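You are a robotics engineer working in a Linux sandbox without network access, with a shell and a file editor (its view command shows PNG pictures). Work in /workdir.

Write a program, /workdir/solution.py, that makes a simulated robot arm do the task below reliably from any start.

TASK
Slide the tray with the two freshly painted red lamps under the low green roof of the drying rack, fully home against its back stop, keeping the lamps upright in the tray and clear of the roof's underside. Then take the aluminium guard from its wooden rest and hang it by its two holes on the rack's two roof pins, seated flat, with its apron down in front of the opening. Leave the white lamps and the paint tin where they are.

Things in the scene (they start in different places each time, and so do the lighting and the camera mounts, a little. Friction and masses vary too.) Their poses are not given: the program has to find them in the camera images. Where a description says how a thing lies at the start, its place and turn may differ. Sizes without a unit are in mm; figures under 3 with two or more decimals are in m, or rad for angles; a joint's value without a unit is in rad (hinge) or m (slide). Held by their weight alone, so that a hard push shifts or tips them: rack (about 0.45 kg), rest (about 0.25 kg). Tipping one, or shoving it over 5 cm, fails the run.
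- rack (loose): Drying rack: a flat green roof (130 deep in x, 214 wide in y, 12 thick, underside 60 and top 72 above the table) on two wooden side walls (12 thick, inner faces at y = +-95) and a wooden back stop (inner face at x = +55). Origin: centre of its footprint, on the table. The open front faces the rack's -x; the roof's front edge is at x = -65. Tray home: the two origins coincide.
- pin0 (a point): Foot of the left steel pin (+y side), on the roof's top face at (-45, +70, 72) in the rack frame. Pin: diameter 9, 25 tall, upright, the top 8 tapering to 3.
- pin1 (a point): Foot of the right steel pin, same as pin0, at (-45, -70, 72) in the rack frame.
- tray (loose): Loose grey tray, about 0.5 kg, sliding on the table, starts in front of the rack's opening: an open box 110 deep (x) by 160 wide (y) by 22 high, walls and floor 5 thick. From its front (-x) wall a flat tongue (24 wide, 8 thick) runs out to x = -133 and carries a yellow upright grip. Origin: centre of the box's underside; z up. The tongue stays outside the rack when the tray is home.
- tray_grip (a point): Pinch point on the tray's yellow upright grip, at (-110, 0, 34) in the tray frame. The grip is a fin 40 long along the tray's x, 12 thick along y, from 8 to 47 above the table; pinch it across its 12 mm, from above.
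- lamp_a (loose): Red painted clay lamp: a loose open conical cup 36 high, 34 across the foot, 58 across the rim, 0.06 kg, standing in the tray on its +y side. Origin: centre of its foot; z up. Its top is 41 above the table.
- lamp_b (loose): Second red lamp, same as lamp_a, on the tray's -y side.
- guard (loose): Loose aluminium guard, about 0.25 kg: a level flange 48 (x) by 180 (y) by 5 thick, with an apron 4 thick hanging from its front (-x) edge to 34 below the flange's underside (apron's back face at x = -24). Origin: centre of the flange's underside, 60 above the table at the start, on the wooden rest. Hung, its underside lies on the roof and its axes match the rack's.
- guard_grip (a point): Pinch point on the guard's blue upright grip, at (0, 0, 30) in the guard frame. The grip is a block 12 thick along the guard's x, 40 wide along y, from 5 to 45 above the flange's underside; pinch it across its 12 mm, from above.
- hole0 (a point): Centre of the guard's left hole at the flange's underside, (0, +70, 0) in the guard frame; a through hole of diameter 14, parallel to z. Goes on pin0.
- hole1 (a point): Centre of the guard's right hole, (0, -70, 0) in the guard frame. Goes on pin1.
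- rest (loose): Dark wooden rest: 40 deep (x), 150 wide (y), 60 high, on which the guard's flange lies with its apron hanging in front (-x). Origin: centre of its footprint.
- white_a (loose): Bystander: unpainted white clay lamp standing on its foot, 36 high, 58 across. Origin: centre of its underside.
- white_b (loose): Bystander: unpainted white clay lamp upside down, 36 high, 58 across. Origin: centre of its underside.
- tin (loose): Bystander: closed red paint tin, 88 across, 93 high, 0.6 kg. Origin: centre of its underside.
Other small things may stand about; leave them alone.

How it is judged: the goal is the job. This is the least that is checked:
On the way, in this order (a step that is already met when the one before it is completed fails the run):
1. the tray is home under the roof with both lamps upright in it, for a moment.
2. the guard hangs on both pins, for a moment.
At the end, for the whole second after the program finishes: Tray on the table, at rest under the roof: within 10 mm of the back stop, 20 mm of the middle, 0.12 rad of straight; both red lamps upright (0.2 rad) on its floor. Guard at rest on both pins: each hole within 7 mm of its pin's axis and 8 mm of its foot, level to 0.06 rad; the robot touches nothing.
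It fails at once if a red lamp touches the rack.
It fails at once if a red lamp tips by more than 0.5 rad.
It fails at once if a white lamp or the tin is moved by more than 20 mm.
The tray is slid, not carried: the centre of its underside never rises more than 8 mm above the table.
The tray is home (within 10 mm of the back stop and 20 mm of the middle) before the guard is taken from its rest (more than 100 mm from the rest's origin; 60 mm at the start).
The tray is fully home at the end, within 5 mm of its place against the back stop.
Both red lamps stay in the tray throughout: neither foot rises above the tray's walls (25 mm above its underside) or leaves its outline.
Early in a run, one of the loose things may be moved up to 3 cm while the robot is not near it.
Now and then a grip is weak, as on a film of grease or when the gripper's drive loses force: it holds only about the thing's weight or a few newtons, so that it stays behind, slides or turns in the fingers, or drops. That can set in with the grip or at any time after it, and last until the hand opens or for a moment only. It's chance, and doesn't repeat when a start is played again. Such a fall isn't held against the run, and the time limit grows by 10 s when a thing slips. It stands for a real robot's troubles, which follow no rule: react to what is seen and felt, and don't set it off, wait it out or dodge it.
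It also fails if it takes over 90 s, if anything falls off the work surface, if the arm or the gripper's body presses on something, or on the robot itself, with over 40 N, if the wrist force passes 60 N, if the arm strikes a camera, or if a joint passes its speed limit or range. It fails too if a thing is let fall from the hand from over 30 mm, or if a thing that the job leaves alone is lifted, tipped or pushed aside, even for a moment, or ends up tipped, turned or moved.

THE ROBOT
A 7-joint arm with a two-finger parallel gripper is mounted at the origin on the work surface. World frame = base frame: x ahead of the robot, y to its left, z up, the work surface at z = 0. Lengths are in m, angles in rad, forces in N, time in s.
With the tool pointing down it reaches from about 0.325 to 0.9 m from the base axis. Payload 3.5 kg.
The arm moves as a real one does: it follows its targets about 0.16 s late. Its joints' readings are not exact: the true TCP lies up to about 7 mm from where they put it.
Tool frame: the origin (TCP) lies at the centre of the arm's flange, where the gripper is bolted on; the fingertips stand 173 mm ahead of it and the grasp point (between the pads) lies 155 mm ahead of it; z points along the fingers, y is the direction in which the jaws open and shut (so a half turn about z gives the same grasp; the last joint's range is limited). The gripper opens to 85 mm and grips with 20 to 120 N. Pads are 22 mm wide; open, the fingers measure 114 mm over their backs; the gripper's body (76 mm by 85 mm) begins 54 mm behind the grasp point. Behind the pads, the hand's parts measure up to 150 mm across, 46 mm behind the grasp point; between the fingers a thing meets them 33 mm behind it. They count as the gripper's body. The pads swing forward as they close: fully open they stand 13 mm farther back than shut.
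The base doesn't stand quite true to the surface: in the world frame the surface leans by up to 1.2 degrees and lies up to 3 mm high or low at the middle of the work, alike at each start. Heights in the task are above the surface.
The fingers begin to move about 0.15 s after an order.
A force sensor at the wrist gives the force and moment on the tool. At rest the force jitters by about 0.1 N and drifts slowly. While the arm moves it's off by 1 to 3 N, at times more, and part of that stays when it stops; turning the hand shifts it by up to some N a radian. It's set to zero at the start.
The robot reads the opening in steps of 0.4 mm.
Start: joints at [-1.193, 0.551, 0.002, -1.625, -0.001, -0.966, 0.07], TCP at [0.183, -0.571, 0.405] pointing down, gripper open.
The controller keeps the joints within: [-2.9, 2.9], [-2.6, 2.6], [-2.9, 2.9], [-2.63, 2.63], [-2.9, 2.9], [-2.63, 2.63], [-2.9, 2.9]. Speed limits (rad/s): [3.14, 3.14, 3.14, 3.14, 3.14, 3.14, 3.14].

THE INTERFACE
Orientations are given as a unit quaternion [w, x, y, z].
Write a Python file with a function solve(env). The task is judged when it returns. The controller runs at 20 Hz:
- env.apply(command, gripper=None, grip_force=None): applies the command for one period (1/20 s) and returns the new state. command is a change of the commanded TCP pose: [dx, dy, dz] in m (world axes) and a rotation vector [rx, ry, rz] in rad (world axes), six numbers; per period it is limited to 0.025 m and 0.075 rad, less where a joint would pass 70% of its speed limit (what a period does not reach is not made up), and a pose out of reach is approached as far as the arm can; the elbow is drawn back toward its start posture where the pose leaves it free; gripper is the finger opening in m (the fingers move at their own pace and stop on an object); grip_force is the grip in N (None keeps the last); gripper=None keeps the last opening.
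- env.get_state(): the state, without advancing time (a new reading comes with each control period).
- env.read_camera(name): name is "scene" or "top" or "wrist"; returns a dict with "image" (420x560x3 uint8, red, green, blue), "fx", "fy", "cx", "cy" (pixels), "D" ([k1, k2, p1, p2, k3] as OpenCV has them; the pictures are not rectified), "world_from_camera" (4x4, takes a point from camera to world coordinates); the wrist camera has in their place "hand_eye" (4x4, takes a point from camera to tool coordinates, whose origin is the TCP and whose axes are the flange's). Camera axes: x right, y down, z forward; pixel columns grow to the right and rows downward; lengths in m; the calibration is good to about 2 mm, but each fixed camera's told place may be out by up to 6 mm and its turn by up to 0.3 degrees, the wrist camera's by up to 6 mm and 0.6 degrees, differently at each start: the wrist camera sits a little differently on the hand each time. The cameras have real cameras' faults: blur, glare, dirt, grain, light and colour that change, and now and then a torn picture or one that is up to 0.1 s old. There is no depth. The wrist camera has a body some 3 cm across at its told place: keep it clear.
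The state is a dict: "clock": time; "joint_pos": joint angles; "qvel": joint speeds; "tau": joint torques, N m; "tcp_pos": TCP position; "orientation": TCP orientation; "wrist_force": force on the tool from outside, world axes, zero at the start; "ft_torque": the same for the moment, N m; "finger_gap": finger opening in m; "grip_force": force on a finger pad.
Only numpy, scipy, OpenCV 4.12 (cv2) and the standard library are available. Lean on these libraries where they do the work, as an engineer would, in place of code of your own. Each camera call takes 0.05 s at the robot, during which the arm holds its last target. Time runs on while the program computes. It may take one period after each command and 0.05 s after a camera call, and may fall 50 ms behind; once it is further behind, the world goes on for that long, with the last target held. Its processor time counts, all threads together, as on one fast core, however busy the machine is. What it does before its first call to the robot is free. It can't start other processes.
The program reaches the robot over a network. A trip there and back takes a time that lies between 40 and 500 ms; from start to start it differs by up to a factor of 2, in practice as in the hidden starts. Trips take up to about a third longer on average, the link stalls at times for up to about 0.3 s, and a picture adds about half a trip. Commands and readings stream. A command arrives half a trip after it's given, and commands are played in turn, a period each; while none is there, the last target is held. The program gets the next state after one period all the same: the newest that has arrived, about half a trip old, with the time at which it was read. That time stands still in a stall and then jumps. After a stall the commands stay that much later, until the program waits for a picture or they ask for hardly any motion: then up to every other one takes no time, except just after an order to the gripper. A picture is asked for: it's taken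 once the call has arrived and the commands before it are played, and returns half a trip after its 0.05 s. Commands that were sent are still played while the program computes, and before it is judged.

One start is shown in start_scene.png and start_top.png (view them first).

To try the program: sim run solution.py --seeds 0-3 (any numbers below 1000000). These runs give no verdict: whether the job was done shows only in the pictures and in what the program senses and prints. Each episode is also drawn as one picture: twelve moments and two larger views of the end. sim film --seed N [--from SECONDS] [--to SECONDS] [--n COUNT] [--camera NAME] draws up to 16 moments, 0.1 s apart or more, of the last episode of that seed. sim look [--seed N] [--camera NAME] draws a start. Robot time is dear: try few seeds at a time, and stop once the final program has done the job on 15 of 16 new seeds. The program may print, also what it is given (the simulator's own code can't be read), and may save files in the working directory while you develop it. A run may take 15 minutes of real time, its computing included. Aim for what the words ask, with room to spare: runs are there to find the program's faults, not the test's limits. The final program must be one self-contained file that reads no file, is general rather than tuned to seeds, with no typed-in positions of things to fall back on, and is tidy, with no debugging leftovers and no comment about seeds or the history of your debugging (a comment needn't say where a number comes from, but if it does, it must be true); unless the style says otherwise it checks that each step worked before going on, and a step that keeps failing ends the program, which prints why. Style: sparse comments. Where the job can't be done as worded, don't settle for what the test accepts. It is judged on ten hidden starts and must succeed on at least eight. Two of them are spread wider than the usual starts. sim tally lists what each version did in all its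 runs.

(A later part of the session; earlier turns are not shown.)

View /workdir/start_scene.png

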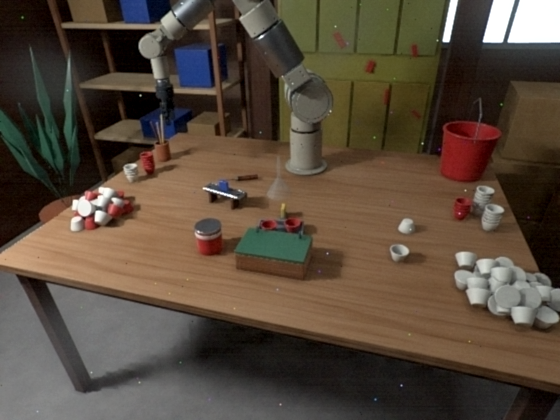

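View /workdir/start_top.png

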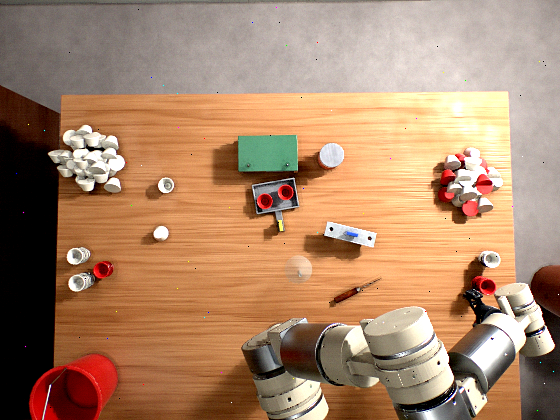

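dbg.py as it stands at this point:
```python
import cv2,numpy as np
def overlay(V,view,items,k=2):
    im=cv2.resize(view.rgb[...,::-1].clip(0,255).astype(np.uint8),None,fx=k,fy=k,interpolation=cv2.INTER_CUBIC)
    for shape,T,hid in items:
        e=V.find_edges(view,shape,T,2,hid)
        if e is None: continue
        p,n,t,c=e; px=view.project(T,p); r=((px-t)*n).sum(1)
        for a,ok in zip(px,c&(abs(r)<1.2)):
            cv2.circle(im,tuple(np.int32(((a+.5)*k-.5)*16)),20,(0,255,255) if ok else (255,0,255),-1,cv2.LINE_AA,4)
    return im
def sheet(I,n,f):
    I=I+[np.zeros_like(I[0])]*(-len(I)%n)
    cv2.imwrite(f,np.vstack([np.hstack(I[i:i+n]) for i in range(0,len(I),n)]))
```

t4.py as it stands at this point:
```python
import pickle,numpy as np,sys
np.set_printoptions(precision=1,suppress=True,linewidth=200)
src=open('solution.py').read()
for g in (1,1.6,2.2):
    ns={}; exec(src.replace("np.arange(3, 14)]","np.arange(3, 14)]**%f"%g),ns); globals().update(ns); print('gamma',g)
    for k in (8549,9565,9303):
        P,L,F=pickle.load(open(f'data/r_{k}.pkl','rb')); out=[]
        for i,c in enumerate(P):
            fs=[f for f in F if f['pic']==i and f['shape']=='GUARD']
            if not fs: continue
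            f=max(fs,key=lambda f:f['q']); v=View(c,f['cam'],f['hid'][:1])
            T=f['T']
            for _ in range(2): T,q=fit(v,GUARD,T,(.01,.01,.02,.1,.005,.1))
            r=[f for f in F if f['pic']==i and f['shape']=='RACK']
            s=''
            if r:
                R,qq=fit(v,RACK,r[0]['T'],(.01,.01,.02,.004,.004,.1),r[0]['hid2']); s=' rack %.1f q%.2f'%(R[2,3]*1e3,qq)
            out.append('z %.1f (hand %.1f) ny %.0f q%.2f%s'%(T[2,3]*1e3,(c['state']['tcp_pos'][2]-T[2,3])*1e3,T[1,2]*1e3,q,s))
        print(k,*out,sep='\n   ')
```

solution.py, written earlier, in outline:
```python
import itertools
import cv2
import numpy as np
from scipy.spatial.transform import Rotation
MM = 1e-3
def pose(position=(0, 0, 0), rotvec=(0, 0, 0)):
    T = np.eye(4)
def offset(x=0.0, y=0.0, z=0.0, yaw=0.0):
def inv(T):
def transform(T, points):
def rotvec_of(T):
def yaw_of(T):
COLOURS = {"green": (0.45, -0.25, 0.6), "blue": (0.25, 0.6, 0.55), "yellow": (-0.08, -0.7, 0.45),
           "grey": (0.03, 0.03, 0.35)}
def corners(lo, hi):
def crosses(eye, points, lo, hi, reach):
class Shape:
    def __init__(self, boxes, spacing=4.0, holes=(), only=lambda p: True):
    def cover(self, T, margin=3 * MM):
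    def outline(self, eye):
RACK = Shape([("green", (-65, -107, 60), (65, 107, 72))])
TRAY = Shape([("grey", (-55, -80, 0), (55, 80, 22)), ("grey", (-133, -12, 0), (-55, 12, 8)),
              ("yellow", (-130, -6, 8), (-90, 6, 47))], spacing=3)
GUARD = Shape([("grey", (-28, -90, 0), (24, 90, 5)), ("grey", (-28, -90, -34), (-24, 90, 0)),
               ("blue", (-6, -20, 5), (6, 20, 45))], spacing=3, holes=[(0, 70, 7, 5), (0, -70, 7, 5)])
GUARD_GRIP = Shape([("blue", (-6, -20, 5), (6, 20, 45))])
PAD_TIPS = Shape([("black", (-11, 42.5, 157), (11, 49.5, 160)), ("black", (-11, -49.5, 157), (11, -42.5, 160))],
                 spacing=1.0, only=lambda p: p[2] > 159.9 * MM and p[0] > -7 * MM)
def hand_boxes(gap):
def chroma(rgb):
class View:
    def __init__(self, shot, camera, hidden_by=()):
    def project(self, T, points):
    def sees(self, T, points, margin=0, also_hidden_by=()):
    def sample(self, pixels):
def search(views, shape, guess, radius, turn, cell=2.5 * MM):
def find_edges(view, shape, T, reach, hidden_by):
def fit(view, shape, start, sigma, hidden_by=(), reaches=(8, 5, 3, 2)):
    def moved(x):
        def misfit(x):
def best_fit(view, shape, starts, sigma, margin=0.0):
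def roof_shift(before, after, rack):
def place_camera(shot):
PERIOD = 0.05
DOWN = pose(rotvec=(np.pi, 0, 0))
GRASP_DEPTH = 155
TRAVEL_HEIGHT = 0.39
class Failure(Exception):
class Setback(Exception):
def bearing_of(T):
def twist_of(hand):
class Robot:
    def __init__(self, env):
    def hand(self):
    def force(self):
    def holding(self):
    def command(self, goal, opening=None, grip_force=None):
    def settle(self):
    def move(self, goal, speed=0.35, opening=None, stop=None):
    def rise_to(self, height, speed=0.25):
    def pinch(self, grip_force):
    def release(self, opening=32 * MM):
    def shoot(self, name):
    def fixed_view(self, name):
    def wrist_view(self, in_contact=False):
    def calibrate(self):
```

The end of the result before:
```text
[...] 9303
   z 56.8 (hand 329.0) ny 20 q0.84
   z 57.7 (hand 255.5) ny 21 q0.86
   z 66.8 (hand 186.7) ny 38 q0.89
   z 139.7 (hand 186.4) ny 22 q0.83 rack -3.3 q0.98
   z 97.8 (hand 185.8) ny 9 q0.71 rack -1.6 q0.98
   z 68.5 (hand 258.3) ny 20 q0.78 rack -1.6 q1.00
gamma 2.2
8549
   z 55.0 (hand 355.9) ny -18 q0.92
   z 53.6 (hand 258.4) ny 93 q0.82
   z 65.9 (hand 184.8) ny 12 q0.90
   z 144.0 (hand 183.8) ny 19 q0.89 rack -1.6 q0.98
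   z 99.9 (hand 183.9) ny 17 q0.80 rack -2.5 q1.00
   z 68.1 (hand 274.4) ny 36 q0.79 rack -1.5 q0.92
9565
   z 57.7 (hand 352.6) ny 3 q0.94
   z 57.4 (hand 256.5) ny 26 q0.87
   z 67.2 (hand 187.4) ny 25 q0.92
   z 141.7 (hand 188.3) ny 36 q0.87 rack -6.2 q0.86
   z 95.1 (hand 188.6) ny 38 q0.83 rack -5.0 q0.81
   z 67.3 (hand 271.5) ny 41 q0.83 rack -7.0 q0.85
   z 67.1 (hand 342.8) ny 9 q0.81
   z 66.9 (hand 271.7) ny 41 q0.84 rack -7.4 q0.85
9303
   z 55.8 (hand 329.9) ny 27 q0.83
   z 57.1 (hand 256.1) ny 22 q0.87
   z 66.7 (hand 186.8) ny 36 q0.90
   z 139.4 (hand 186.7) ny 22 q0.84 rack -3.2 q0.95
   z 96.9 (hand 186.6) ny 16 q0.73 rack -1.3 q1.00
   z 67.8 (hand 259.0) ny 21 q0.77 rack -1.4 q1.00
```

```bash
cd /workdir; cat > t4.py <<'E'
import pickle,numpy as np,sys
import solution as V
from solution import *
from dbg import *
np.set_printoptions(precision=2,suppress=True,linewidth=200)
I=[]
for k,idx in ((8549,(20,25)),(9565,(20,25,26)),(9303,(29,))):
  P,L,F=pickle.load(open(f'data/r_{k}.pkl','rb'))
  for i in idx:
    c=P[i]; f=max([f for f in F if f['pic']==i and f['shape']=='GUARD'],key=lambda f:f['q']); v=View(c,f['cam'],f['hid'][:1])
    r=[f for f in F if f['pic']==i and f['shape']=='RACK']
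    T=r[0]['T']@HUNG if r else f['T']
    T,q=fit(v,GUARD,T,(.01,.01,1e-5,1e-5,1e-5,.1))
    p,n,t,cl=find_edges(v,GUARD,T,3,()); res=((t-v.project(T,p))*n).sum(1); p=p*1e3
    G={'back':p[:,0]>23.9,'apron':p[:,0]<-27.9,'e-':p[:,1]<-89.9,'e+':p[:,1]>89.9,'grip':p[:,2]>40}
    print(k,i,'%.2f'%q,end=' ')
    for nm,m in G.items():
        m=m&cl
        if m.sum()>2: print(nm,np.array([np.median(res[m&(p[:,1]<-30)]) if (m&(p[:,1]<-30)).any() else 9,np.median(res[m&(p[:,1]>30)]) if (m&(p[:,1]>30)).any() else 9]) if nm in('back','apron') else round(np.median(res[m]),2),end=' ')
    print()
    if i==25: I.append(overlay(V,v,[(GUARD,T,())],5)[:1500,1100:1800])
sheet(I,2,'m.png')
E
python3 t4.py
```

View /workdir/m.png

```text
8549 20 0.98 back [-0.25 -0.12] apron [-0.06 -0.04] e- 0.03 e+ 0.28 grip -0.48 
8549 25 0.77 back [0.08 0.01] apron [0.4  0.09] e- 0.16 grip 0.0 
9565 20 0.99 back [0.03 0.16] apron [0.16 0.11] e- -0.13 e+ -0.14 grip -0.46 
9565 25 0.71 back [1.49 0.82] apron [0.29 0.43] e- -0.15 grip -0.17 
9565 26 0.83 back [ 0.08 -0.05] apron [0.1  0.03] e- -0.16 e+ 0.04 grip -0.34 
9303 29 0.80 back [ 0.04 -0.04] apron [-0.01 -0.34] e- 0.23 grip -1.26
```

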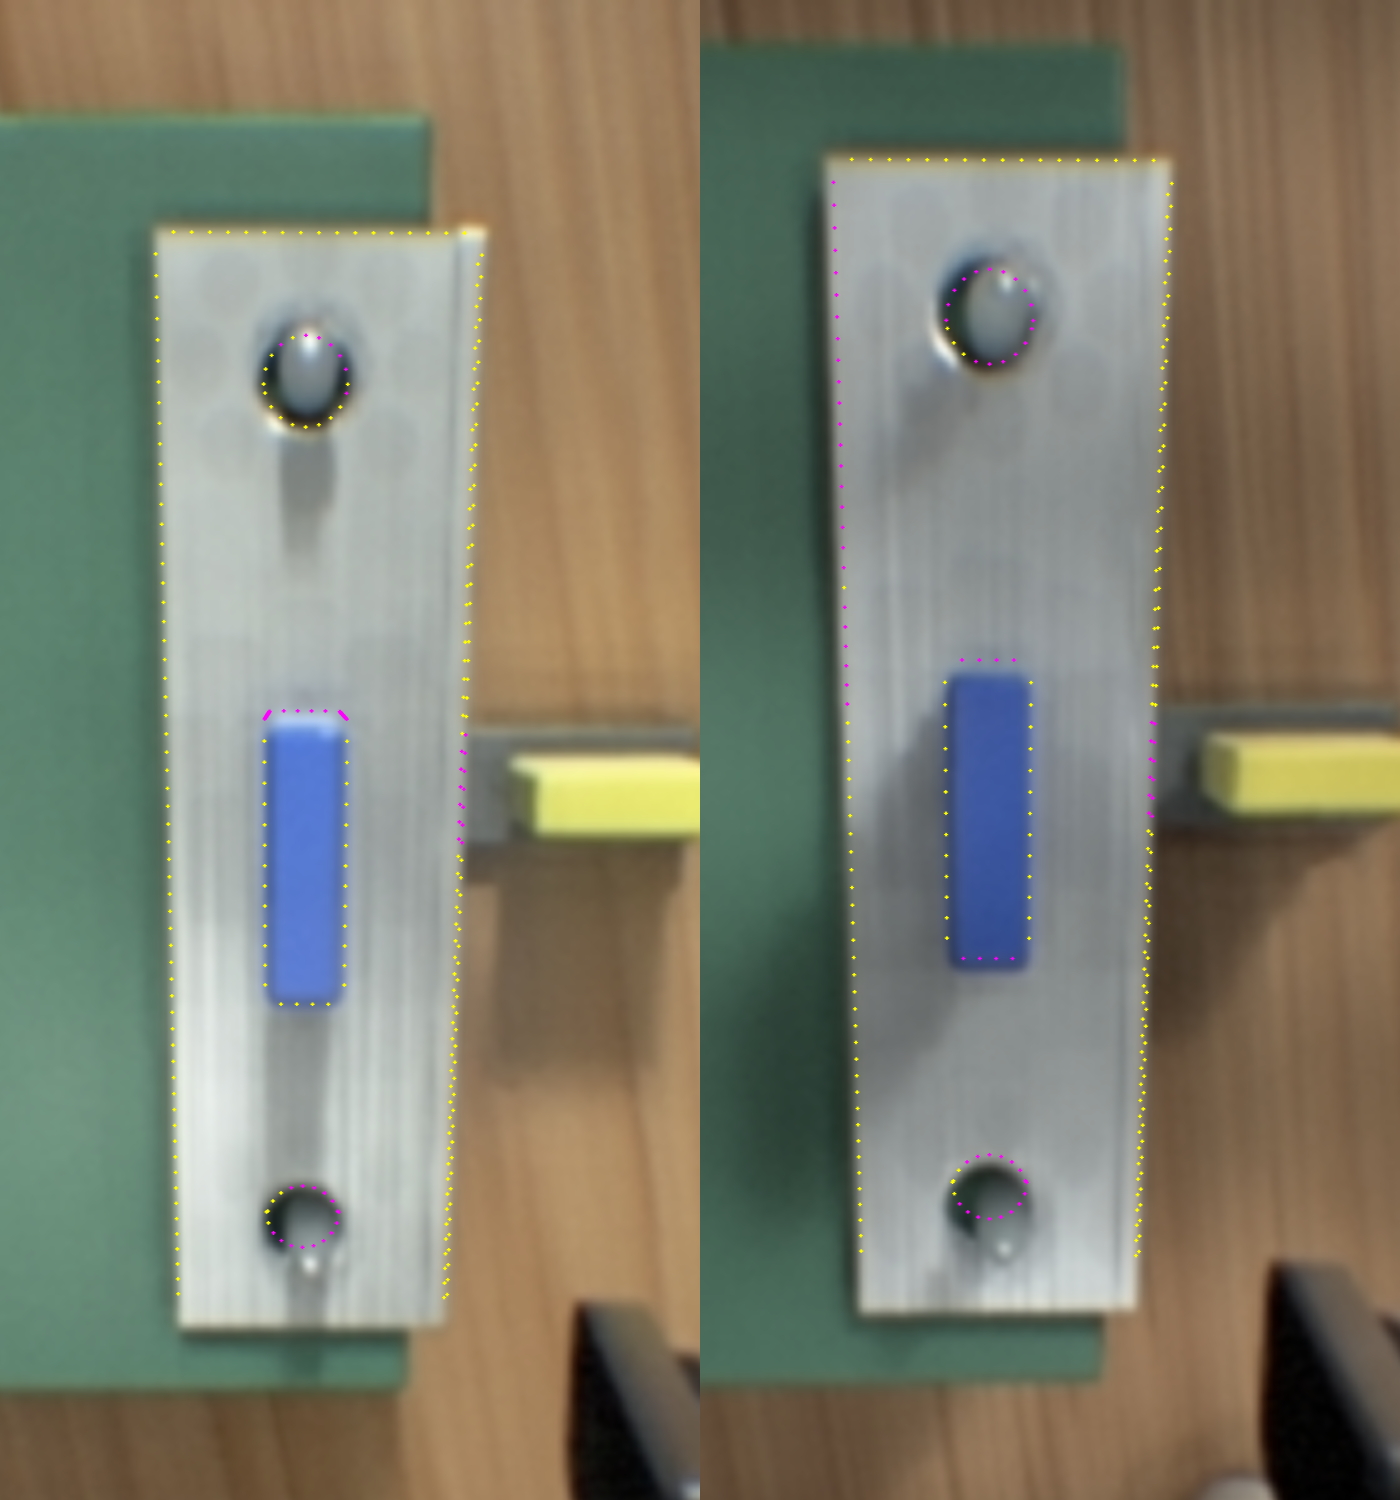

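```bash
cd /workdir; cat > t5.py <<'E'
import pickle,numpy as np,sys
import solution as V
from solution import *
from dbg import *
I=[]
P,L,F=pickle.load(open(f'data/r_9565.pkl','rb'))
for i in (23,24,25):
    c=P[i]; f=[f for f in F if f['pic']==i and f['shape']=='RACK'][0]; v=View(c,f['cam'],f['hid'][:1])
    v2=View(dict(c,image=(255*(c['image']/255.)**.7)),f['cam'],f['hid'][:1])
    I.append(overlay(V,v,[(RACK,f['T'],f['hid2'])],5)[:1450,[600,350,600][i-23]:][:,:600])
sheet(I,3,'m.png')
E
python3 t5.py
```

View /workdir/m.png

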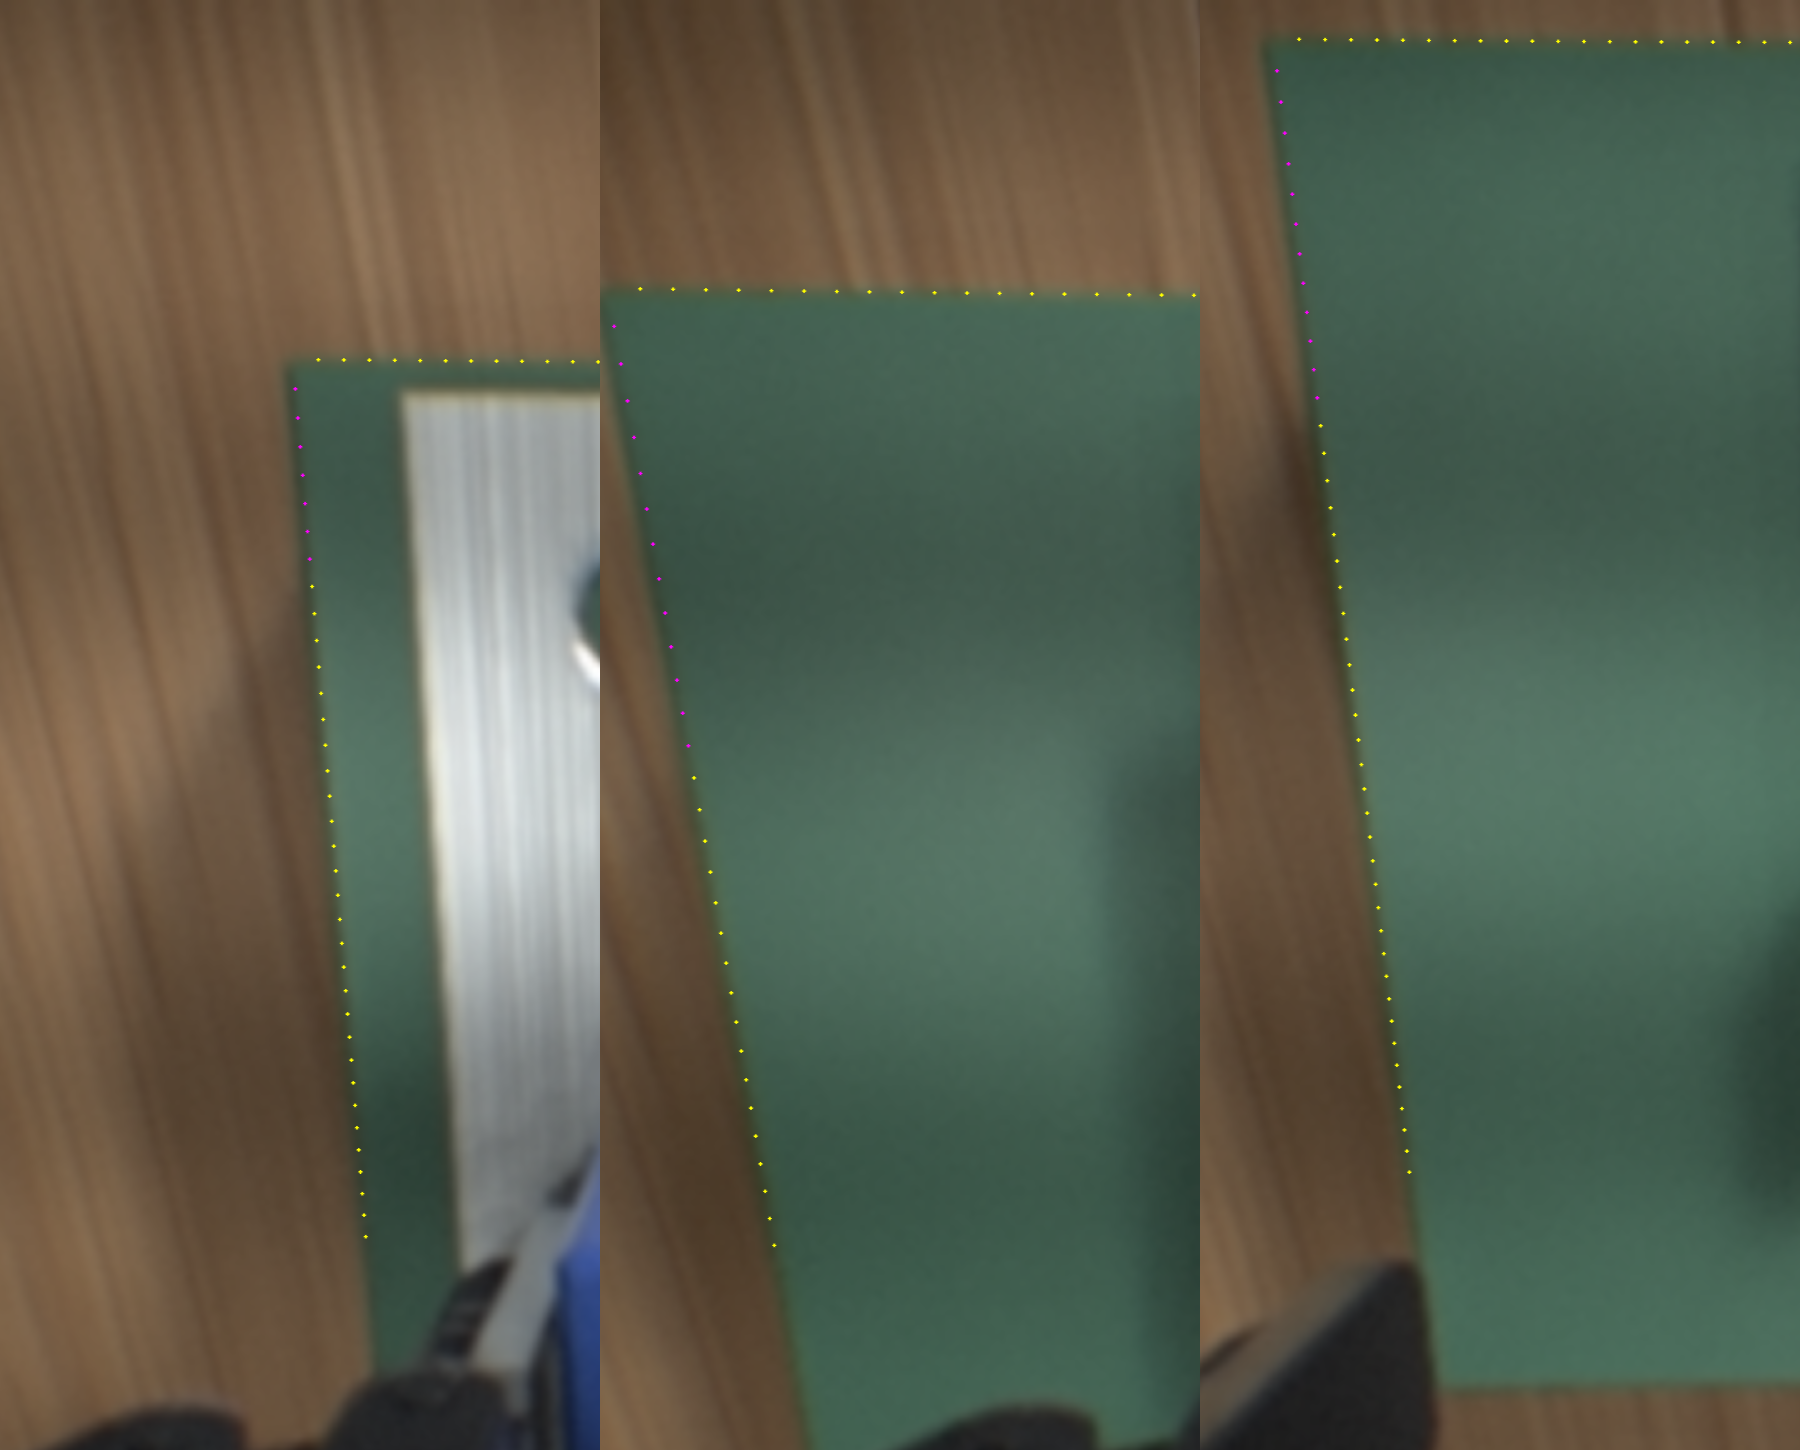

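```bash
cd /workdir; cat > t5.py <<'E'
import pickle,numpy as np,sys
from solution import *
np.set_printoptions(precision=1,suppress=True,linewidth=200)
for k in (8549,9565,9303,11384,11449):
  P,L,F=pickle.load(open(f'data/r_{k}.pkl','rb')); print(k)
  for i,c in enumerate(P):
   for nm,S in (('RACK',RACK),('TRAY',TRAY)):
    fs=[f for f in F if f['pic']==i and f['shape']==nm and c['name']=='wrist' and c['state']['tcp_pos'][2]>.24 and f['q']>.6]
    if not fs or (nm=='TRAY' and i>5) or i>29: continue
    f=fs[0]; v=View(c,f['cam'],f['hid'][:1]); 
    T,q=fit(v,S,f['T'],(.02,.02,.01,.03,.03,.2),f['hid2'])
    print('  ',i,nm,T[:3,3]*1e3,'n',T[:2,2]*1e3,'%.3f q %.2f'%(yaw_of(T),q),' was',f['T'][:3,3]*1e3,'%.3f %.2f'%(yaw_of(f['T']),f['q']))
E
python3 t5.py
```

```text
8549
   4 RACK [665.   83.6  -7.9] n [-7.5  0.2] -0.202 q 0.99  was [664.5  83.6  -8. ] -0.202 0.99
   4 TRAY [508.9 148.2  -6.4] n [5.1 5.9] -0.361 q 0.94  was [508.8 148.5  -7.9] -0.363 0.95
   5 TRAY [509.6 149.6  -4.8] n [-5.  10.9] -0.360 q 0.91  was [509.4 149.6  -5.3] -0.362 0.91
   17 RACK [662.8  84.   -5.6] n [-9.7  3. ] -0.198 q 0.99  was [662.2  84.2  -5.7] -0.198 1.00
   23 RACK [659.9  84.7  -2.5] n [2.2 4.5] -0.196 q 1.00  was [660.1  84.9  -2.4] -0.196 1.00
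   24 RACK [660.9  84.4  -3.4] n [-1.   5.6] -0.199 q 1.00  was [660.4  84.9  -2.4] -0.198 1.00
   25 RACK [660.4  84.7  -2.8] n [-2.   2.9] -0.197 q 1.00  was [660.4  84.8  -2.8] -0.197 1.00
9565
   4 RACK [626.6 223.1  -6.5] n [0.2 1.1] -0.136 q 0.98  was [626.7 223.2  -6.5] -0.136 0.98
   4 TRAY [464.6 223.4  -6.1] n [-6.6  1.5] -0.310 q 0.89  was [464.5 223.4  -6.5] -0.310 0.89
   5 TRAY [464.8 223.4  -6.3] n [-6.  -4.4] -0.310 q 0.87  was [464.7 223.4  -6.2] -0.308 0.83
   17 RACK [627.  223.   -5.8] n [-3.1 -2.1] -0.140 q 1.00  was [626.8 223.   -5.8] -0.140 1.00
   23 RACK [625.7 221.6  -5.8] n [-10.9  -7. ] -0.142 q 0.93  was [625.1 221.2  -6. ] -0.142 0.92
   24 RACK [626.2 219.9  -6.1] n [-4.6 29.6] -0.141 q 1.00  was [626.3 221.3  -6. ] -0.143 0.80
   25 RACK [627.1 219.4  -6.9] n [-17.7  29.7] -0.138 q 1.00  was [626.1 220.3  -7.1] -0.143 0.85
   27 RACK [626.6 218.9  -7.4] n [-17.   28.3] -0.137 q 1.00  was [625.7 219.8  -7.6] -0.142 0.85
9303
   4 RACK [693.   82.   -5.8] n [-4.9 -3.2] -0.060 q 1.00  was [692.7  81.9  -5.9] -0.060 1.00
   4 TRAY [543.4 100.9  -4.7] n [4.7 2.3] -0.129 q 0.93  was [543.4 101.   -5.7] -0.130 0.92
   10 RACK [693.2  81.5  -5.2] n [-5.8 -0.6] -0.058 q 0.99  was [692.8  81.5  -5.4] -0.058 1.00
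   21 RACK [694.6  81.   -5. ] n [-4.6 -2.1] -0.060 q 0.96  was [694.3  81.   -5.1] -0.060 0.96
   27 RACK [692.8  80.   -3.5] n [-4.6  0.3] -0.055 q 0.98  was [692.6  80.   -3.5] -0.055 0.98
   28 RACK [692.2  80.7  -2. ] n [-2.   3.4] -0.053 q 0.98  was [693.2  80.5  -3.4] -0.053 0.95
   29 RACK [692.8  80.5  -1.9] n [-0.8  0.6] -0.055 q 1.00  was [692.8  80.5  -1.8] -0.055 1.00
11384
   4 RACK [715.   38.   -4.8] n [-6.8 -4.4] -0.148 q 0.98  was [714.5  37.8  -4.7] -0.149 0.98
   4 TRAY [554.3  31.8  -3.9] n [-16.1   4.1] 0.004 q 0.91  was [554.1  31.8  -4.7] 0.004 0.91
   5 TRAY [554.2  32.1  -3.7] n [-5.6 -0.2] 0.005 q 0.87  was [554.1  32.1  -3.8] 0.005 0.87
11449
   4 RACK [635.8 166.6  -6.5] n [-5.5  1. ] -0.101 q 0.95  was [635.5 166.7  -6.6] -0.101 0.95
   4 TRAY [474. 219.  -8.] n [-11.4   5.1] -0.326 q 0.90  was [474.  218.7  -6.8] -0.324 0.91
   5 TRAY [473.7 219.5  -5.1] n [-8.6  9.6] -0.323 q 0.89  was [473.5 219.5  -5.4] -0.324 0.89
```

```bash
cd /workdir; cat > t5.py <<'E'
import pickle,numpy as np,sys
from solution import *
np.set_printoptions(precision=1,suppress=True,linewidth=250)
for k,ii in ((9565,(23,24,25,26)),(8549,(23,25))):
  P,L,F=pickle.load(open(f'data/r_{k}.pkl','rb')); print(k,P[0]['D']*1e3,P[0]['fx'],P[0]['fy'])
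  R=[f for f in F if f['pic']==25 and f['shape']=='RACK'][0]['T']
  for i in ii:
    c=P[i]; f=max([f for f in F if f['pic']==i and f['shape']=='GUARD'],key=lambda f:f['q'])
    H=f['hid'][0][0]
    v=View(c,f['cam'],[(H,f['hid'][0][1][:2])] if i>24 else f['hid'][:1]); cov=[GUARD.cover(f['T'],.002)]
    T,q=fit(v,RACK,R,(.02,.02,.01,.03,.03,.2),cov)
    print('  ',i,T[:3,3]*1e3,'n',T[:2,2]*1e3,'%.3f q %.2f'%(yaw_of(T),q),c['state']['joint_pos'])
    p,n,t,cl=find_edges(v,RACK,T,3,cov); res=((t-v.project(T,p))*n).sum(1); p=p*1e3
    for nm,m in {'back':p[:,0]>64.9,'front':p[:,0]<-64.9,'e-':p[:,1]<-106.9,'e+':p[:,1]>106.9}.items(): print('      ',nm,res[m][::2])
E
python3 t5.py
```

```text
9565 [11.2  0.8  0.   0.   0. ] 268.68333333333334 283.03333333333336
   23 [625.7 221.6  -5.8] n [-11.7  -6.4] -0.142 q 0.94 [ 0.4  0.7  0.  -1.5 -0.  -0.9  2.1]
       back [ 2.2  2.1  2.   2.   0.1  0.   0.   0.  -0.1 -0.1 -0.  -0.1 -0.3 -0.1  0.6  0.7  1.   0.9]
       front [-0.1 -0.1  0.  -0.   0.1 -0.2 -0.4  0.1  0.4 -0.2  0.3  0.3  0.2  0.2 -0.1  0.  -0.2 -0.2]
       e- [-0.3 -0.4 -0.1 -0.1  0.1  0.   0.3  0.1  0.1  0.   0.1  0.  -0.1  0.   0.  -0.2]
       e+ []
   24 [626.2 219.9  -6. ] n [-5.7 29.5] -0.141 q 1.00 [ 0.4  0.7 -0.  -1.7  0.  -0.8  2.1]
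       back [ 0.  -0.  -0.   0.2  0.3  0.6  0.4 -0.9 -0.6 -0.4 -0.5 -0.2 -0.1  0.1  0.4]
       front [0.]
       e- [-0.1 -0.   0.  -0.   0.   0.1  0.  -0.  -0.3 -0.2 -0.   0.1  0.1  0.1  0.   0. ]
       e+ []
   25 [625.2 220.6  -3.6] n [-3.2 36. ] -0.143 q 0.98 [ 0.5  0.7  0.  -1.5 -0.  -0.9  2.2]
       back [ 0.2  0.2  0.4  0.4  0.8  0.9 -1.  -0.8 -0.7 -0.6 -0.6 -0.6 -0.5 -0.4 -0.4 -0.3 -0.1  0.   0.1  0.1  0.5  0.5]
       front [-2.4 -0.1]
       e- [-0.2 -0.  -0.1 -0.1 -0.2 -0.   0.2 -0.1  0.1  0.   0.  -0.   0.1  0.1  0.  -0. ]
       e+ [ 0.2  0.1  0.3  0.2 -0.2 -0.1 -0.2 -0.2 -0.1 -0.1  0.1  0.1  0.2 -0.   0.2]
   26 [624.6 220.   -4.5] n [ 3.  14.2] -0.145 q 0.92 [ 0.4  0.6  0.1 -1.5 -0.  -1.   2.1]
       back [ 1.9  1.8  1.6  1.5  1.3  0.   0.2 -0.   0.   0.1 -0.  -0.  -0.  -0.  -0.  -0.1 -0.1 -0.1 -0.1 -0.  -0.  -0.1  0.  -0.1  0. ]
       front [-1.1 -1.4 -0.5]
       e- [-0.3 -0.2 -0.1 -0.  -0.1  0.1  0.1 -0.1  0.2  0.   0.1 -0.   0.1  0.   0.  -0. ]
       e+ [ 0.   0.2  0.3  0.1 -0.1 -0.1 -0.3 -0.2 -0.2  0.1  0.1  0.3  0.2]
8549 [11.2  0.8  0.   0.   0. ] 268.68333333333334 283.03333333333336
   23 [659.9  84.6  -2.5] n [2.2 4.5] -0.196 q 1.00 [ 0.2  0.8 -0.  -1.5  0.  -0.9  1.9]
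       back [-0.9 -0.9 -0.1 -0.2 -0.  -0.   0.1 -0.   0.2  0.1 -0.1 -0.   0.1  0.   0.  -0.2 -0.1 -0.1]
       front [-0.  -0.1  0.   0.  -0.  -0.   0.2  0.  -0.1  0.1 -0.2 -0.4 -0.1  0.   0.2 -0.1 -0.1 -0.1]
       e- [-0.3  0.2  0.1 -0.1  0.5  0.1 -0.3 -0.4 -0.1 -0.1 -0.2 -0.2 -0.1 -0.1 -0.   0.3]
       e+ []
   25 [660.8  84.1  -4. ] n [-1.5  6.8] -0.197 q 1.00 [ 0.3  0.7  0.  -1.5 -0.  -0.9  2.1]
       back [-0.4 -0.6 -0.8 -0.7 -0.   0.3  0.4  0.2  0.1  0.1  0.1  0.2  0.1  0.1  0.1  0.   0.1  0.   0.1 -0.2 -0.2 -0.3]
       front [0.7 0.6 1. ]
       e- [-0.3 -0.1 -0.  -0.1  0.   0.2  0.2  0.1  0.2 -0.2 -0.1 -0.1 -0.1 -0.  -0.   0.1]
       e+ [-0.1 -0.1  0.2 -0.1  0.2 -0.   0.   0.  -0.1 -0.  -0.1  0.  -0.  -0. ]
```

```bash
cd /workdir; cat > t6.py <<'E'
import pickle,numpy as np,cv2
np.set_printoptions(precision=2,suppress=True,linewidth=250)
P,L,F=pickle.load(open(f'data/r_9565.pkl','rb'))
im=P[23]['image']
for r in (85,105,125,150,200):
    u=int(178+(r-72)*.085); a=im[r-1:r+2,u-7:u+8].mean(0); print(r,u); print(a.T.round().astype(int)); print(np.log((a[:,1]+8)/(a[:,0]+8)))
cv2.imwrite('m.png',cv2.resize(np.clip(im[65:175,160:215,::-1]*1.7,0,255).astype(np.uint8),None,fx=10,fy=10,interpolation=cv2.INTER_NEAREST))
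E
python3 t6.py
```

View /workdir/m.png

```text
85 179
[[111 107 104 103 101  88  65  61  66  66  64  65  63  64  64]
 [ 88  84  82  85  88  83  70  74  86  88  88  89  89  89  88]
 [ 67  63  61  64  69  65  54  58  70  73  74  76  75  76  75]]
[-0.21 -0.22 -0.21 -0.18 -0.13 -0.05  0.07  0.17  0.24  0.26  0.29  0.29  0.3   0.3   0.3 ]
105 180
[[107 109 111 108 103  97  81  64  65  70  68  65  66  64  65]
 [ 84  86  88  87  85  86  79  71  79  90  91  89  91  89  89]
 [ 63  65  67  66  65  67  61  55  64  75  77  76  78  76  77]]
[-0.23 -0.22 -0.21 -0.2  -0.17 -0.11 -0.03  0.09  0.18  0.23  0.26  0.28  0.28  0.29  0.28]
125 182
[[103  98  94  92  90  83  71  69  82  81  80  78  77  75  77]
 [ 84  80  77  76  76  75  71  78  99 103 105 104 103 101 103]
 [ 67  64  61  60  60  58  53  59  80  85  89  89  90  88  90]]
[-0.18 -0.19 -0.18 -0.17 -0.15 -0.09 -0.    0.11  0.17  0.22  0.25  0.26  0.27  0.27  0.27]
150 184
[[100  98  98  96  93  87  77  79  89  92  92  88  89  88  87]
 [ 80  78  79  78  78  77  76  88 108 117 120 118 119 118 117]
 [ 61  61  62  61  60  59  56  67  86  97 102 102 104 103 102]]
[-0.2  -0.21 -0.2  -0.19 -0.16 -0.1  -0.01  0.1   0.18  0.22  0.25  0.27  0.27  0.27  0.28]
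200 188
[[84 83 82 81 79 79 73 68 67 72 74 68 69 66 67]
 [66 66 64 63 63 67 68 73 81 93 99 95 96 94 94]
 [50 50 48 46 45 50 50 54 62 75 82 80 82 80 81]]
[-0.21 -0.21 -0.22 -0.23 -0.2  -0.16 -0.06  0.06  0.17  0.24  0.27  0.31  0.3   0.31  0.3 ]
```

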